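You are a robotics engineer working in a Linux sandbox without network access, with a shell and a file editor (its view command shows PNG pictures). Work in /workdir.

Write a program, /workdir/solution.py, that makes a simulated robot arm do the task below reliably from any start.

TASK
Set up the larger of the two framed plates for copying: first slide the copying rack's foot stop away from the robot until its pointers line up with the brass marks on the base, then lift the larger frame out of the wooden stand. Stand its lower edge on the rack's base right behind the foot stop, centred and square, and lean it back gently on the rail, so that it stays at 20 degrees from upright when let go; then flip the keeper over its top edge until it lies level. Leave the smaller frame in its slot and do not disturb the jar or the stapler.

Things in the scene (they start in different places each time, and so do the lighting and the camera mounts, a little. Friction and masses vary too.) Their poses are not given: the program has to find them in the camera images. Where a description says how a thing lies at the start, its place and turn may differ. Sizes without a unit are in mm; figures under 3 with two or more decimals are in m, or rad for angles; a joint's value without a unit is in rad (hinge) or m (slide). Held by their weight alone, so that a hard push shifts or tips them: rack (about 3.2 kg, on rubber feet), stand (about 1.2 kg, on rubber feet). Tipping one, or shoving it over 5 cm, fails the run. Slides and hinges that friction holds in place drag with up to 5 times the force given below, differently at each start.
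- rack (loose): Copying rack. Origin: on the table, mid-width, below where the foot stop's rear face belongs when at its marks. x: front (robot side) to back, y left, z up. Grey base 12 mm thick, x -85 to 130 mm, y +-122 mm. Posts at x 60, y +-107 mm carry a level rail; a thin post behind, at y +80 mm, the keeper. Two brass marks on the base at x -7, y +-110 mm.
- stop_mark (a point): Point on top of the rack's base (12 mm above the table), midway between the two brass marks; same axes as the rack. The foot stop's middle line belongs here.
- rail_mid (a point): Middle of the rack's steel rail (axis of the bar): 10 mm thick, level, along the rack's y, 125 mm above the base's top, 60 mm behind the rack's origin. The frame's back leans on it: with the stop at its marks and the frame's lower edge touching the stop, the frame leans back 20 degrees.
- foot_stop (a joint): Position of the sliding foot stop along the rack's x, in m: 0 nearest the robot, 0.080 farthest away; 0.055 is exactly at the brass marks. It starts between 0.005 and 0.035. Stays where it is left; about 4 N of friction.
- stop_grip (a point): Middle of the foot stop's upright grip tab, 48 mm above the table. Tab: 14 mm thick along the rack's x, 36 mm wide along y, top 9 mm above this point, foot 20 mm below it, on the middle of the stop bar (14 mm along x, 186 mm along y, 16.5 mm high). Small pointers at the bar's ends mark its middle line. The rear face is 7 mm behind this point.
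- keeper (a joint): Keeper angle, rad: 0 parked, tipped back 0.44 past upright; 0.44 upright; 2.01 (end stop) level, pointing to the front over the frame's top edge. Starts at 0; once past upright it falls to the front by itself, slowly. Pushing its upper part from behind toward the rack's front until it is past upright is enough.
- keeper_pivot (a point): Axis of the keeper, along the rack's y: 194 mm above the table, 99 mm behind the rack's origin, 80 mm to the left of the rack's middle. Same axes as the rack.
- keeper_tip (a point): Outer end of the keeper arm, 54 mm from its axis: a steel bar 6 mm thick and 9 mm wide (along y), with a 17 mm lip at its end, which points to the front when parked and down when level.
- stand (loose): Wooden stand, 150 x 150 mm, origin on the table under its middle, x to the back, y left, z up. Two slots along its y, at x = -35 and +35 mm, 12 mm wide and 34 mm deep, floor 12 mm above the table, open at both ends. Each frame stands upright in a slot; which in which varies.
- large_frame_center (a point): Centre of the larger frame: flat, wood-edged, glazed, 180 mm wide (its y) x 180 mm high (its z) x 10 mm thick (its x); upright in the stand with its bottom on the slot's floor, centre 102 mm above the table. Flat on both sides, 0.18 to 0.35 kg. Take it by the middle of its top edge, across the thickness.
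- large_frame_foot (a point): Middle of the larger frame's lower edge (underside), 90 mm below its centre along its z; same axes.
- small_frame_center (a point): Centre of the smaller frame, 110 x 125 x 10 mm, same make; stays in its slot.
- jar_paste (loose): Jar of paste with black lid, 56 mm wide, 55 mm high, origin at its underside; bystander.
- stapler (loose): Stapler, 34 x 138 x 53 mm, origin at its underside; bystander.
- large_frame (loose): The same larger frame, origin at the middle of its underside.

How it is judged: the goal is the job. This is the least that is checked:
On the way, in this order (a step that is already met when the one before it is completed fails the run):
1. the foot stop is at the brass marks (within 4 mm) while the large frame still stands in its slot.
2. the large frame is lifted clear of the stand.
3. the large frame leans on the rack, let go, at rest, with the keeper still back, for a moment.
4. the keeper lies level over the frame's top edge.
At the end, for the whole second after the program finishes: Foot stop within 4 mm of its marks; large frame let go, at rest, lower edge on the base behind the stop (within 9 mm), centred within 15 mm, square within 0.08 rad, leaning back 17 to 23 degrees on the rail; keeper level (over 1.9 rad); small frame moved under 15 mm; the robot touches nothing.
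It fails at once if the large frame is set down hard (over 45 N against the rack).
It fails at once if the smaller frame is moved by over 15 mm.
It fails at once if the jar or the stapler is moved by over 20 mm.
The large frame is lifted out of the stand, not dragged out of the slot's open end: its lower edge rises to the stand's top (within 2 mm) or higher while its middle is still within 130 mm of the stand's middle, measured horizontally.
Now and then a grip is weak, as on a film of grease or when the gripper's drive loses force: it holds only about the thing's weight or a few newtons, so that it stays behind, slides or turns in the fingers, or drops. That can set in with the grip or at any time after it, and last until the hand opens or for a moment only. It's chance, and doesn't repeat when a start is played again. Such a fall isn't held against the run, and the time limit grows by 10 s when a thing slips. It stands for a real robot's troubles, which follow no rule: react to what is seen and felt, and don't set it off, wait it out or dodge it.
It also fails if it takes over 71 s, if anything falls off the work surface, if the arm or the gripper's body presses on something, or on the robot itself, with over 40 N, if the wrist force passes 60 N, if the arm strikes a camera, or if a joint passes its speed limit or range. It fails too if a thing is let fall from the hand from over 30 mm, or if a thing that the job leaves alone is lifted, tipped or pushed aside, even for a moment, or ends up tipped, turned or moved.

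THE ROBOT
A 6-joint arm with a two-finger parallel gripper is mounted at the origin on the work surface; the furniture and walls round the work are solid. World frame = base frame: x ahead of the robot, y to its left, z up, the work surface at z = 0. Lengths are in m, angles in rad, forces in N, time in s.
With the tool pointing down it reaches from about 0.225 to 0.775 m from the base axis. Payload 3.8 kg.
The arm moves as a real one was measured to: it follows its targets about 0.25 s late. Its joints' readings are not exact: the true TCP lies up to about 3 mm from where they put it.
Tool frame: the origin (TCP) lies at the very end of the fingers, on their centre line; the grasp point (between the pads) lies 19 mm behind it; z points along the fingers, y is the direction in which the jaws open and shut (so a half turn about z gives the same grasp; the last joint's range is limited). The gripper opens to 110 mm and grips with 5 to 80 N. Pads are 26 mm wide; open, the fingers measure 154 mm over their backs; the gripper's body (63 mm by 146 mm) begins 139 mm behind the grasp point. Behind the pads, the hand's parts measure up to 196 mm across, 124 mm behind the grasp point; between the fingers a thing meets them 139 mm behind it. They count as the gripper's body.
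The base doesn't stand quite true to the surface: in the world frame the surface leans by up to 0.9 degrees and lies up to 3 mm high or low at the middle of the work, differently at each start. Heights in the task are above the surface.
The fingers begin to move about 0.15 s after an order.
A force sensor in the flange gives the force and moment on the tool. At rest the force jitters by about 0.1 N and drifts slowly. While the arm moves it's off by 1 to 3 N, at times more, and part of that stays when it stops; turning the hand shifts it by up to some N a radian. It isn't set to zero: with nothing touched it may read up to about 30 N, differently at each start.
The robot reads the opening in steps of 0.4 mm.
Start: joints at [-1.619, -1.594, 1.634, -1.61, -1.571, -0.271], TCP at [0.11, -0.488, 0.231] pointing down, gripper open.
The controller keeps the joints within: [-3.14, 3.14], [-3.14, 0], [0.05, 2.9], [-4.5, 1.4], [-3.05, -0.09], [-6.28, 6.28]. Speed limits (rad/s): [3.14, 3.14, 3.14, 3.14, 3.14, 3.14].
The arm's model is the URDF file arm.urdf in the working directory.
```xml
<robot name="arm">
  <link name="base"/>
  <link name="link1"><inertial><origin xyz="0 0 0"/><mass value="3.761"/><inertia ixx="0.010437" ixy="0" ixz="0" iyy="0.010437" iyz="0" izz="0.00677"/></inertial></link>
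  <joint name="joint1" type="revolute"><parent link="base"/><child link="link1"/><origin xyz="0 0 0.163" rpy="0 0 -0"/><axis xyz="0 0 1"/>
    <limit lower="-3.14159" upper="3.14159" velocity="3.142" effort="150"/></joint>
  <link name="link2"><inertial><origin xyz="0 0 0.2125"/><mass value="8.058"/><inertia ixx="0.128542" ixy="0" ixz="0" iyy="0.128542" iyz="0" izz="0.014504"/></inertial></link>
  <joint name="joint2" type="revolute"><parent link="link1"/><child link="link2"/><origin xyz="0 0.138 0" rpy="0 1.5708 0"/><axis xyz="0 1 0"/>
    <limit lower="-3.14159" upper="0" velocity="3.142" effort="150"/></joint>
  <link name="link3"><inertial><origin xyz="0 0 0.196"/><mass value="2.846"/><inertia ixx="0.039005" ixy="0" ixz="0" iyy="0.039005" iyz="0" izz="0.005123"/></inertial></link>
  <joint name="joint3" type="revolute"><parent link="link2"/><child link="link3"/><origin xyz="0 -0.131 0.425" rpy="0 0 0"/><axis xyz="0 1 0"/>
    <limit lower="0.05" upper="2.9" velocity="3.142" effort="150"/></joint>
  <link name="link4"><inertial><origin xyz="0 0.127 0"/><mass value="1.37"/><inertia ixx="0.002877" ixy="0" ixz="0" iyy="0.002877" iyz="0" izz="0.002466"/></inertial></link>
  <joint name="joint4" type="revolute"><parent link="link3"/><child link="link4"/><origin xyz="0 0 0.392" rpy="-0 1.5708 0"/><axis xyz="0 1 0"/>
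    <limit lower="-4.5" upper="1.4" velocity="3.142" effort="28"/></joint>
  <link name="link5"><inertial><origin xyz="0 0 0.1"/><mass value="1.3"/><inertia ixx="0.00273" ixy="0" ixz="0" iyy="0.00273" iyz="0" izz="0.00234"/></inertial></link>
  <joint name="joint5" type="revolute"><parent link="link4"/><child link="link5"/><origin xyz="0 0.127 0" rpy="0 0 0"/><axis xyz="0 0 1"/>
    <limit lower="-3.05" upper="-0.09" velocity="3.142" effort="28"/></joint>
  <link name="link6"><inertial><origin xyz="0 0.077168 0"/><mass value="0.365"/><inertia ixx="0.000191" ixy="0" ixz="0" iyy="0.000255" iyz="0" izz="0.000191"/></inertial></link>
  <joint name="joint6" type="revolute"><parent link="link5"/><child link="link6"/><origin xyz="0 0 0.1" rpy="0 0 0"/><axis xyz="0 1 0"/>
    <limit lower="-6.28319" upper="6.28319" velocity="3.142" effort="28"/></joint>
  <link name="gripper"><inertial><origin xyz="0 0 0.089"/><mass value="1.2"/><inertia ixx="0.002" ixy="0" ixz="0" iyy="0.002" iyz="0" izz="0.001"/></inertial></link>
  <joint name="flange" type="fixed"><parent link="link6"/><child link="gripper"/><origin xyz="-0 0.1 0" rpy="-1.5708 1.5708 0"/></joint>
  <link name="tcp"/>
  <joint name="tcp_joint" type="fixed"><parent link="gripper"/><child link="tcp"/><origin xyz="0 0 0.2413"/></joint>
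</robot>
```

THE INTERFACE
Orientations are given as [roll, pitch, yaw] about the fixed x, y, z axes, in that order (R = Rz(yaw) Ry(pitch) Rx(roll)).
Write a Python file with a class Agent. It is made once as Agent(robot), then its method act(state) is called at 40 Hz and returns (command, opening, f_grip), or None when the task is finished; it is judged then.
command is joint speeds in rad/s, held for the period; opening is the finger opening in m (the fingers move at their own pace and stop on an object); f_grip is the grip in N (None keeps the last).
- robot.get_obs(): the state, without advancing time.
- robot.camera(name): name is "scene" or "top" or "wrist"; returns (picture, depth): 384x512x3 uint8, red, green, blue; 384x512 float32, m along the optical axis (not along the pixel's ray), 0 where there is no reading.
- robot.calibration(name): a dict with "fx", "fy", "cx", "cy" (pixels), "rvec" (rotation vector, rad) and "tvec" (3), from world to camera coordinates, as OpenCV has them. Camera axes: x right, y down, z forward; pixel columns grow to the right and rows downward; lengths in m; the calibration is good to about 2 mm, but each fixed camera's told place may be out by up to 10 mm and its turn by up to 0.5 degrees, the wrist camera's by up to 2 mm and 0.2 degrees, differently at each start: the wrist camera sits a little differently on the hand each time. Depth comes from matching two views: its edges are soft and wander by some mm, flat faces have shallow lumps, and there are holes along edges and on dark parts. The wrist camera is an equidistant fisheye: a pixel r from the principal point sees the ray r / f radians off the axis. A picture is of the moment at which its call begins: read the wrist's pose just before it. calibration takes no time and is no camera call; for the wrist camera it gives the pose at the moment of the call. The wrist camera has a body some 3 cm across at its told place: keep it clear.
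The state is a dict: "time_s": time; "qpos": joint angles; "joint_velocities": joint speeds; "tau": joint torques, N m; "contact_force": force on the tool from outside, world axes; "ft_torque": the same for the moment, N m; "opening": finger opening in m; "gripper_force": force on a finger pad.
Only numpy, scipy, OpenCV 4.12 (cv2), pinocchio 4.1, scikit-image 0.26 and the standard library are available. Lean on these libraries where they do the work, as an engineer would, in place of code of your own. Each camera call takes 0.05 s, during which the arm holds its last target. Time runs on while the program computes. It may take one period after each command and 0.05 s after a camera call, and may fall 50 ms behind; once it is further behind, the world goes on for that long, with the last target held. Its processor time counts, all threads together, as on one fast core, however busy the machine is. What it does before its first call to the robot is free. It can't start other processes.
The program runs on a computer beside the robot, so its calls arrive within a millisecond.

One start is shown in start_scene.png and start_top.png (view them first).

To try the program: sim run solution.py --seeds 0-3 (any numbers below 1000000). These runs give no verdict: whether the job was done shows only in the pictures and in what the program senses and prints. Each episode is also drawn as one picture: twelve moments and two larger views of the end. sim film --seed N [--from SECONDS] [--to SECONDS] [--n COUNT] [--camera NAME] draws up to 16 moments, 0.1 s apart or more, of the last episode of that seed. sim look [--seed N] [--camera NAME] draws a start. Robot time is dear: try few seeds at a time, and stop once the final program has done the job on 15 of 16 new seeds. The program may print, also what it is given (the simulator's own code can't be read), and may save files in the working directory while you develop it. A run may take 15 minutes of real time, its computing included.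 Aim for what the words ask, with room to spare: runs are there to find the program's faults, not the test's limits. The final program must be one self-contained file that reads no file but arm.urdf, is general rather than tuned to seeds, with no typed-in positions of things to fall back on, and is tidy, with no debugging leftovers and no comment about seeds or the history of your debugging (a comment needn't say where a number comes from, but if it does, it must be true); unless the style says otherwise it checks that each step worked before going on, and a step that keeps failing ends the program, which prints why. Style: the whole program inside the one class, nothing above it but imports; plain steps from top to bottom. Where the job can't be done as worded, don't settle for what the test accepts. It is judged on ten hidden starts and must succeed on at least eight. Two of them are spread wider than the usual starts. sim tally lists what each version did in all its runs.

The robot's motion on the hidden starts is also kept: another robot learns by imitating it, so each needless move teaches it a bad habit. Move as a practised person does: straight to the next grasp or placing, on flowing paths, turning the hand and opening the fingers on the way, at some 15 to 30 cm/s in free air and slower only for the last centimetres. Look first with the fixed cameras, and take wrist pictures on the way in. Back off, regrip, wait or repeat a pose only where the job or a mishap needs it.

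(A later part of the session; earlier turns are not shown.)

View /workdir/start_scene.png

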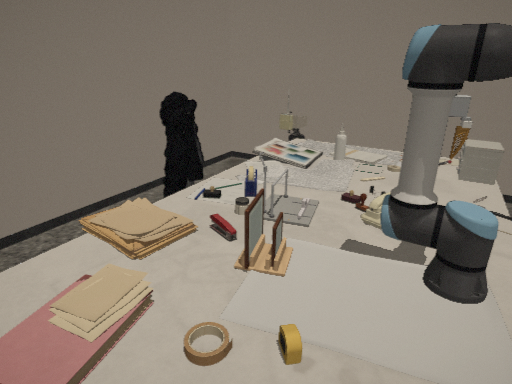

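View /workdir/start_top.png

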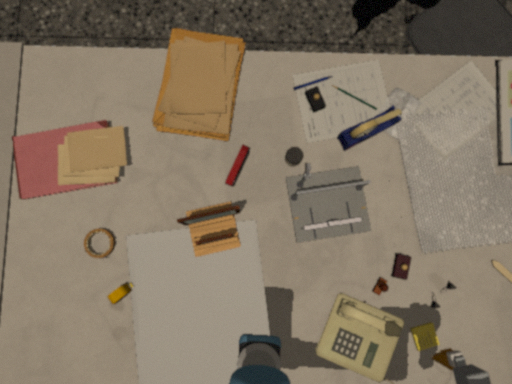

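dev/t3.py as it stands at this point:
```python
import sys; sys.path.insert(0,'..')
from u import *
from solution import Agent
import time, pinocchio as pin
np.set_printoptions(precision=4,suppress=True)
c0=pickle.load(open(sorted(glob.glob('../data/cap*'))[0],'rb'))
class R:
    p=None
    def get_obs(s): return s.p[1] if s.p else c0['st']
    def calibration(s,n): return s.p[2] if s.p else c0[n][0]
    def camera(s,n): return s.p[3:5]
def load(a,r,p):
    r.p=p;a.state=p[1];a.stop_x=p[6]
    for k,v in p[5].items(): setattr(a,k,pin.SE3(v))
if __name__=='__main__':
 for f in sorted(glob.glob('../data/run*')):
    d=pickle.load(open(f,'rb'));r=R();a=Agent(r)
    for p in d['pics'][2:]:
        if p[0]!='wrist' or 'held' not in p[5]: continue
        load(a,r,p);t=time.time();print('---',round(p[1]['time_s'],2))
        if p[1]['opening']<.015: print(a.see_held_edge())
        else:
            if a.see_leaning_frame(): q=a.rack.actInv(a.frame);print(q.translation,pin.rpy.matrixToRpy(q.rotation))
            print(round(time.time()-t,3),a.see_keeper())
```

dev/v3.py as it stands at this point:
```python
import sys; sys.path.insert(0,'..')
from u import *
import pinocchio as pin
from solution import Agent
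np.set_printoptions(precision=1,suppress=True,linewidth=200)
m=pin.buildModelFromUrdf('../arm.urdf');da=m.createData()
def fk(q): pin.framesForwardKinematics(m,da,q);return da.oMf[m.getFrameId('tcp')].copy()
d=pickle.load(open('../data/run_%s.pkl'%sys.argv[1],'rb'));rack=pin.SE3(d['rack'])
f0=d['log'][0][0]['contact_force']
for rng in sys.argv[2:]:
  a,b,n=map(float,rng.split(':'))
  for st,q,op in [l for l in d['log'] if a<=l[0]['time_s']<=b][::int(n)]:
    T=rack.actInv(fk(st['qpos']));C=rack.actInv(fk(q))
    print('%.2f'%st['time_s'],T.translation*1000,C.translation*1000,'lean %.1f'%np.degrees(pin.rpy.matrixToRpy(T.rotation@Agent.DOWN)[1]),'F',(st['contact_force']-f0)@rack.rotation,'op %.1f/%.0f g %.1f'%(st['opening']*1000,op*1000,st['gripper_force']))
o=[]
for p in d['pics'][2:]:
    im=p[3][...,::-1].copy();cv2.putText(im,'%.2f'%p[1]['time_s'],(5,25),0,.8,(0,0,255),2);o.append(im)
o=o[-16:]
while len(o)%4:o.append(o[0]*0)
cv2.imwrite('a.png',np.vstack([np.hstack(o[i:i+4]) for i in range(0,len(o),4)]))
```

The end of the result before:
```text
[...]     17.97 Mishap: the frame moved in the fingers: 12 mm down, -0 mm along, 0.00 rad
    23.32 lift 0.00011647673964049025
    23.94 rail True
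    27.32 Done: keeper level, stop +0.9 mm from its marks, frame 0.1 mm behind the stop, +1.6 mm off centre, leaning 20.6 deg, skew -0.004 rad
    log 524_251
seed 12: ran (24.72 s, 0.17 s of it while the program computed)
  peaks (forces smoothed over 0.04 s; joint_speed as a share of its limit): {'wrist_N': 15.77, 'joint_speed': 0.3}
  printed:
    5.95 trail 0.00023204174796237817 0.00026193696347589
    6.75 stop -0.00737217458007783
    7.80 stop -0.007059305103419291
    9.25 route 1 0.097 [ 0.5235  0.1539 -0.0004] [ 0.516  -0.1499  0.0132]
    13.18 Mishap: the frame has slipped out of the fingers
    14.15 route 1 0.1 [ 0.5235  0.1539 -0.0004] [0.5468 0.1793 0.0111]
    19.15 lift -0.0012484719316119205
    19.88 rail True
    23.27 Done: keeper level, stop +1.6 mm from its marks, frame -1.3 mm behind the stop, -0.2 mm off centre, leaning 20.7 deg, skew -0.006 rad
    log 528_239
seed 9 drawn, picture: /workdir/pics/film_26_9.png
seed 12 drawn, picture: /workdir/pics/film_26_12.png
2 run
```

```bash
cd /workdir/dev; python3 v3.py 522_252 13.2:16.8:4; echo; python3 v3.py 524_251 14:19.5:4; cat > t8.py <<'E'
from t3 import *
exec(open('t4.py').read().split('rows=[]')[0])
rows=[]
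for n in ('527_232','522_252','528_239'):
    d=pickle.load(open('../data/run_%s.pkl'%n,'rb'));r=R();a=Agent(r)
    p=d['pics'][-1];load(a,r,p);a.see_rack();print(a.stop_x)
    rows.append(np.hstack([ortho(p,a.rack,.012,-.1),ortho(p,a.rack,.0285,-.1),ortho(p,a.rack,.012,.1),ortho(p,a.rack,.0285,.1),cv2.resize(p[3][...,::-1],(400,300))]))
cv2.imwrite('b.png',np.vstack(rows))
E
python3 t8.py
```

View /workdir/dev/b.png

View /workdir/dev/a.png

```text
13.21 [   7.9 -323.6  158.2] [   7.9 -323.6  157.8] lean 0.6 F [-0.6  1.   2.1] op 8.7/0 g 23.9
13.31 [   8.1 -323.7  158.2] [   7.9 -323.6  157.9] lean 0.6 F [0.9 1.3 3.7] op 8.7/0 g 22.0
13.41 [   8.1 -323.7  158.2] [   7.9 -323.6  160.4] lean 0.6 F [0.6 1.  3.7] op 8.7/0 g 22.0
13.51 [   7.9 -323.6  158.4] [   8.  -323.6  167.9] lean 0.6 F [0.4 0.2 0.4] op 11.1/0 g 0.0
13.61 [   7.9 -323.6  160.5] [   8.2 -323.6  180.4] lean 0.7 F [ 0.2  0.4 -1.8] op 11.5/0 g 0.0
13.71 [   7.9 -323.6  166.1] [   8.3 -323.6  195.3] lean 0.7 F [ 0.5  0.8 -0.2] op 11.5/0 g 0.0
13.81 [   8.2 -323.6  175.6] [   8.5 -323.6  210.3] lean 0.7 F [ 1.4  0.4 -0.8] op 11.5/0 g 0.0
13.96 [   8.7 -323.8  193.7] [   8.3 -323.6  190.1] lean 0.6 F [0.9 0.5 0.8] op 11.5/0 g 0.0
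14.06 [   9.  -323.9  198.9] [   8.2 -323.7  178.4] lean 0.5 F [0.2 0.9 2.3] op 11.5/0 g 0.0
14.16 [   8.7 -323.8  192.5] [   8.2 -323.7  178.4] lean 0.6 F [0.8 1.5 0.1] op 11.5/0 g 0.0
14.26 [   8.4 -323.7  185.8] [   8.2 -323.7  178.4] lean 0.7 F [ 1.2  1.  -0.2] op 11.5/0 g 0.0
14.41 [   8.3 -323.7  180.9] [   8.2 -323.7  178.4] lean 0.7 F [0.7 1.4 0.2] op 11.5/30 g 0.0
14.51 [   8.3 -323.6  179.6] [   8.2 -323.7  178.4] lean 0.7 F [0.7 1.1 0.2] op 14.7/30 g 0.0
14.61 [   8.3 -323.7  179. ] [   8.2 -323.7  178.3] lean 0.7 F [ 0.9  0.5 -0.3] op 27.8/30 g 0.0
14.71 [   8.3 -323.7  178.7] [   8.2 -323.7  175.6] lean 0.7 F [ 0.7  0.7 -0.1] op 29.8/30 g 0.0
14.81 [   8.3 -323.7  178.1] [   8.1 -324.   168.4] lean 0.7 F [0.7 0.7 0.7] op 29.8/30 g 0.0
14.91 [   8.3 -323.8  175.7] [   8.  -324.2  161. ] lean 0.6 F [-0.   0.8  0.5] op 30.2/30 g 0.0
15.01 [   8.2 -323.9  170.8] [   7.9 -324.3  158. ] lean 0.6 F [0.7 0.7 0.2] op 30.2/30 g 0.0
15.11 [   8.1 -324.1  165.5] [   7.9 -324.3  157.8] lean 0.7 F [ 0.4  0.6 -0.1] op 30.2/30 g 0.0
15.21 [   8.  -324.2  161.7] [   7.9 -324.3  157.8] lean 0.7 F [0.3 0.6 0.2] op 30.2/0 g 0.0
15.31 [   7.9 -324.2  159.7] [   7.9 -324.3  157.8] lean 0.7 F [0.5 0.8 0.8] op 30.2/0 g 0.0
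15.41 [   7.9 -324.2  158.7] [   7.9 -324.3  157.8] lean 0.7 F [0.5 0.8 0.9] op 21.0/0 g 0.0
15.51 [   8.1 -324.3  158.4] [   7.9 -324.3  157.8] lean 0.6 F [0.3 1.5 3.6] op 8.7/0 g 22.0
15.61 [   8.2 -324.3  158.3] [   8.  -324.3  159.4] lean 0.6 F [0.4 1.6 4.7] op 8.7/0 g 22.0
15.71 [   8.  -324.3  158.2] [   8.  -324.3  165.5] lean 0.6 F [ 0.8  0.7 -0.1] op 9.9/0 g 4.5
15.81 [   7.9 -324.2  159.7] [   8.2 -324.3  176.9] lean 0.7 F [ 0.8  0.5 -0.5] op 9.9/0 g 4.0
15.91 [   7.9 -324.2  164.4] [   8.3 -324.2  191.6] lean 0.7 F [ 0.6  1.6 -1.3] op 9.9/0 g 4.0
16.01 [   8.1 -324.2  172.9] [   8.5 -324.2  206.6] lean 0.7 F [ 0.2  1.4 -1. ] op 9.5/0 g 4.0
16.16 [   8.6 -324.4  190.8] [   8.4 -324.3  196.8] lean 0.6 F [ 1.5  0.  -0.4] op 7.5/0 g 4.0
16.26 [   9.  -324.5  198.9] [   8.8 -324.4  196.1] lean 0.6 F [0.3 0.8 1.8] op 1.2/35 g 0.0
16.36 [   8.7 -324.3  197.6] [   8.8 -324.4  196.1] lean 0.6 F [ 0.5  1.  -0.5] op 0.4/35 g 0.0
16.46 [   8.7 -324.4  196.8] [   8.8 -324.4  196.1] lean 0.6 F [ 0.8  1.1 -0.1] op 24.6/35 g 0.0
16.56 [   8.7 -324.4  196.4] [   8.8 -324.4  196.7] lean 0.6 F [0.6 1.  0.3] op 33.7/35 g 0.0
16.66 [   8.8 -324.4  196.3] [   8.9 -324.4  202.4] lean 0.6 F [0.3 1.  0.3] op 34.9/35 g 0.0
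16.76 [   8.7 -324.4  197.4] [   9.  -324.4  214.9] lean 0.6 F [ 1.   0.6 -0.5] op 34.9/35 g 0.0

14.02 [   1.4 -138.8  243. ] [  7.6 -67.  243.2] lean 0.8 F [-1.5 -0.4 -1.9] op 8.7/0 g 22.0
14.17 [  5.6 -98.8 243.1] [ 10.5 -40.3 243.1] lean 0.8 F [-1.2 -0.5 -4. ] op 8.7/0 g 22.0
14.27 [  7.8 -75.8 243.1] [ 14.  -17.7 241. ] lean 0.8 F [-1.4  0.1 -3.7] op 8.7/0 g 22.0
14.37 [ 10.3 -54.1 242.9] [ 18.9  -4.1 234.3] lean 0.9 F [ 0.  -0.5 -0.2] op 11.9/0 g 0.0
14.47 [ 13.4 -33.8 241.2] [ 25.2   0.5 223.2] lean 1.3 F [-0.8 -0.  -0.8] op 12.3/0 g 0.0
14.57 [ 17.4 -18.2 236.3] [ 32.    0.7 209.9] lean 2.4 F [0.3 0.3 0.5] op 3.2/0 g 0.0
14.67 [ 22.5  -8.6 228.1] [ 23.6  -9.3 225.4] lean 4.2 F [-0.2  0.1  0. ] op 0.4/35 g 0.0
14.77 [ 25.6  -5.5 221.8] [ 18.6 -15.2 234.5] lean 5.4 F [ 1.7  0.2 -1.9] op 3.6/35 g 0.0
14.87 [ 23.8  -8.4 225. ] [ 18.6 -15.2 234.5] lean 4.7 F [ 0.6 -0.5  0.3] op 29.0/35 g 0.0
14.97 [ 21.5 -11.5 229.7] [ 19.  -14.3 235.2] lean 3.8 F [ 0.3 -0.1 -0.4] op 34.1/110 g 0.0
15.07 [ 20.1 -13.3 232.4] [ 21.3  -8.5 239.3] lean 3.3 F [-0.2  0.4 -1. ] op 38.1/110 g 0.0
15.17 [ 19.8 -12.9 234.5] [ 25.7   2.7 247.1] lean 2.9 F [ 0.6 -1.1 -0.6] op 70.7/110 g 0.0
15.27 [ 21.3  -8.9 238.2] [ 30.2  14.  254.9] lean 2.6 F [ 0.3 -1.  -1.7] op 103.2/110 g 0.0
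15.37 [ 24.3  -1.4 243.9] [ 32.5  19.7 259. ] lean 2.1 F [-0.5 -0.8 -0.8] op 109.2/110 g 0.0
15.47 [ 27.7   7.  250.1] [ 32.8  20.7 259.6] lean 1.6 F [-1.  -1.2 -1.5] op 110.0/110 g 0.0
15.57 [ 30.2  13.5 254.6] [ 32.8  20.7 259.6] lean 1.2 F [-0.5  0.2 -0.4] op 110.0/40 g 0.0
15.72 [ 32.   18.3 258. ] [ 32.   20.3 257.8] lean 0.9 F [-0.6 -0.7 -0.2] op 110.0/40 g 0.0
15.82 [ 32.4  19.6 258.6] [ 28.7  19.  251.3] lean 0.8 F [ 0.2 -0.5  0.1] op 100.8/40 g 0.0
15.92 [ 31.7  19.8 257.1] [ 23.8  16.9 241.1] lean 0.7 F [ 0.6 -0.8 -0. ] op 64.3/40 g 0.0
16.02 [ 29.6  19.  252.6] [ 18.6  14.7 230.5] lean 0.4 F [-0.1  0.1  0.9] op 42.9/40 g 0.0
16.12 [ 26.   17.6 245.3] [ 13.6  12.6 220. ] lean 0.0 F [0.3 0.9 0.2] op 40.5/40 g 0.0
16.22 [ 21.7  15.8 236.3] [ 10.6  11.2 209.6] lean -0.5 F [-0.5 -0.6 -0.1] op 40.1/40 g 0.0
16.32 [ 17.3  14.  226.5] [  9.9  10.9 199.6] lean -1.0 F [-0.4 -0.8  1. ] op 40.1/40 g 0.0
16.42 [ 14.   12.6 216.5] [ 10.3  10.9 189.6] lean -1.3 F [-0.3  1.1  0.9] op 40.1/40 g 0.0
16.52 [ 12.1  11.7 206.4] [ 10.6  10.9 179.6] lean -1.6 F [-0.3 -0.2  0.6] op 40.1/40 g 0.0
16.62 [ 11.3  11.3 196.3] [ 10.9  10.9 169.7] lean -1.7 F [-0.1  0.6  0. ] op 40.1/40 g 0.0
16.72 [ 11.1  11.1 186.3] [ 11.1  10.9 161.7] lean -1.7 F [0.2 0.4 0.1] op 40.1/40 g 0.0
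16.82 [ 11.1  11.  176.5] [ 11.2  11.  158.4] lean -1.7 F [-0.2 -0.2 -0.1] op 40.1/40 g 0.0
16.92 [ 11.1  11.  168.5] [ 11.2  11.  158.1] lean -1.7 F [-0.7 -0.9 -1.2] op 40.1/40 g 0.0
17.02 [ 11.1  11.  163.3] [ 11.2  11.  158.1] lean -1.7 F [-0.5 -0.4 -0.4] op 40.1/40 g 0.0
17.12 [ 11.2  10.9 160.6] [ 11.2  11.  158.1] lean -1.8 F [-0.1  0.2 -0.2] op 40.1/0 g 0.0
17.22 [ 11.2  11.  159.2] [ 11.2  11.  158.1] lean -1.8 F [-0.4 -0.3  0. ] op 40.1/0 g 0.0
17.32 [ 11.3  10.9 158.7] [ 11.2  11.  158.1] lean -1.8 F [-0.6 -1.3 -0.5] op 14.3/0 g 0.0
17.42 [ 11.2  11.  158.5] [ 11.2  11.  158.1] lean -1.8 F [-1.4 -1.   4.6] op 8.7/0 g 22.0
17.52 [ 11.3  11.  158.5] [ 11.2  11.  159.7] lean -1.8 F [-1.7 -0.5  5.2] op 8.7/0 g 22.0
17.62 [ 11.1  11.  158.4] [ 11.3  10.9 165.8] lean -1.8 F [-1.  -0.2 -0.6] op 9.5/0 g 6.8
17.72 [ 11.1  10.9 159.9] [ 11.5  10.9 177.2] lean -1.7 F [-0.8 -0.4 -0.9] op 9.5/0 g 6.5
17.82 [ 11.1  10.9 164.6] [ 11.7  10.9 191.9] lean -1.7 F [-1.  -0.5 -2.1] op 9.5/0 g 6.5
17.92 [ 11.3  10.9 173. ] [ 11.9  10.9 206.9] lean -1.7 F [-0.9 -0.6 -4.3] op 8.3/0 g 22.0
18.07 [ 11.8  11.  190.9] [ 11.7  10.9 197.1] lean -1.7 F [ 0.4 -1.2 -3.6] op 7.1/0 g 50.0
18.17 [ 12.3  11.  198.9] [ 11.4  10.9 178.5] lean -1.8 F [-1.3 -0.5 -1.1] op 7.1/0 g 50.0
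18.27 [ 12.1  11.  194.5] [ 11.4  10.9 178.5] lean -1.8 F [-0.2 -0.9 -1.4] op 7.1/0 g 50.0
18.37 [ 11.5  10.9 187. ] [ 11.4  10.9 178.5] lean -1.7 F [-0.7 -0.6 -3.1] op 7.1/0 g 50.0
18.52 [ 11.3  10.9 181.2] [ 11.4  10.9 178.4] lean -1.7 F [-0.2 -0.5 -3. ] op 7.1/0 g 50.0
18.62 [ 11.3  10.9 179.6] [ 11.4  10.9 177.4] lean -1.7 F [-0.  -0.2 -2.8] op 7.1/0 g 50.0
18.72 [ 11.3  10.9 178.6] [ 11.4  10.9 175.5] lean -1.7 F [-0.3 -0.1 -2.9] op 7.1/0 g 50.0
18.82 [ 11.3  10.9 177.5] [ 11.4  10.9 173.5] lean -1.7 F [-0.6 -0.1 -2.4] op 7.1/0 g 50.0
18.92 [ 11.2  10.9 176. ] [ 11.3  10.9 171.5] lean -1.7 F [-0.2  0.2 -2.7] op 7.1/0 g 50.0
19.02 [ 11.2  10.9 174.3] [ 11.3  10.9 169.5] lean -1.7 F [-0.7 -0.3 -2.5] op 7.1/0 g 50.0
19.12 [ 11.2  10.9 172.4] [ 11.3  10.9 167.5] lean -1.7 F [-0.7 -0.5 -2.8] op 7.1/0 g 50.0
19.22 [ 11.2  10.9 170.5] [ 11.2  10.9 166.8] lean -1.7 F [-0.6 -1.   6.4] op 7.1/30 g 50.0
19.32 [ 12.2  10.9 170.1] [ 11.2  10.9 170.5] lean -1.9 F [-0.7 -1.7 19.8] op 7.1/30 g 50.1
19.42 [ 11.7  10.9 169.9] [ 11.2  10.9 170.5] lean -1.8 F [ 0.3  0.1 -0.2] op 16.3/30 g 0.0
-0.00436317651128956
-0.005249750735652183
-0.005426772786408991
```

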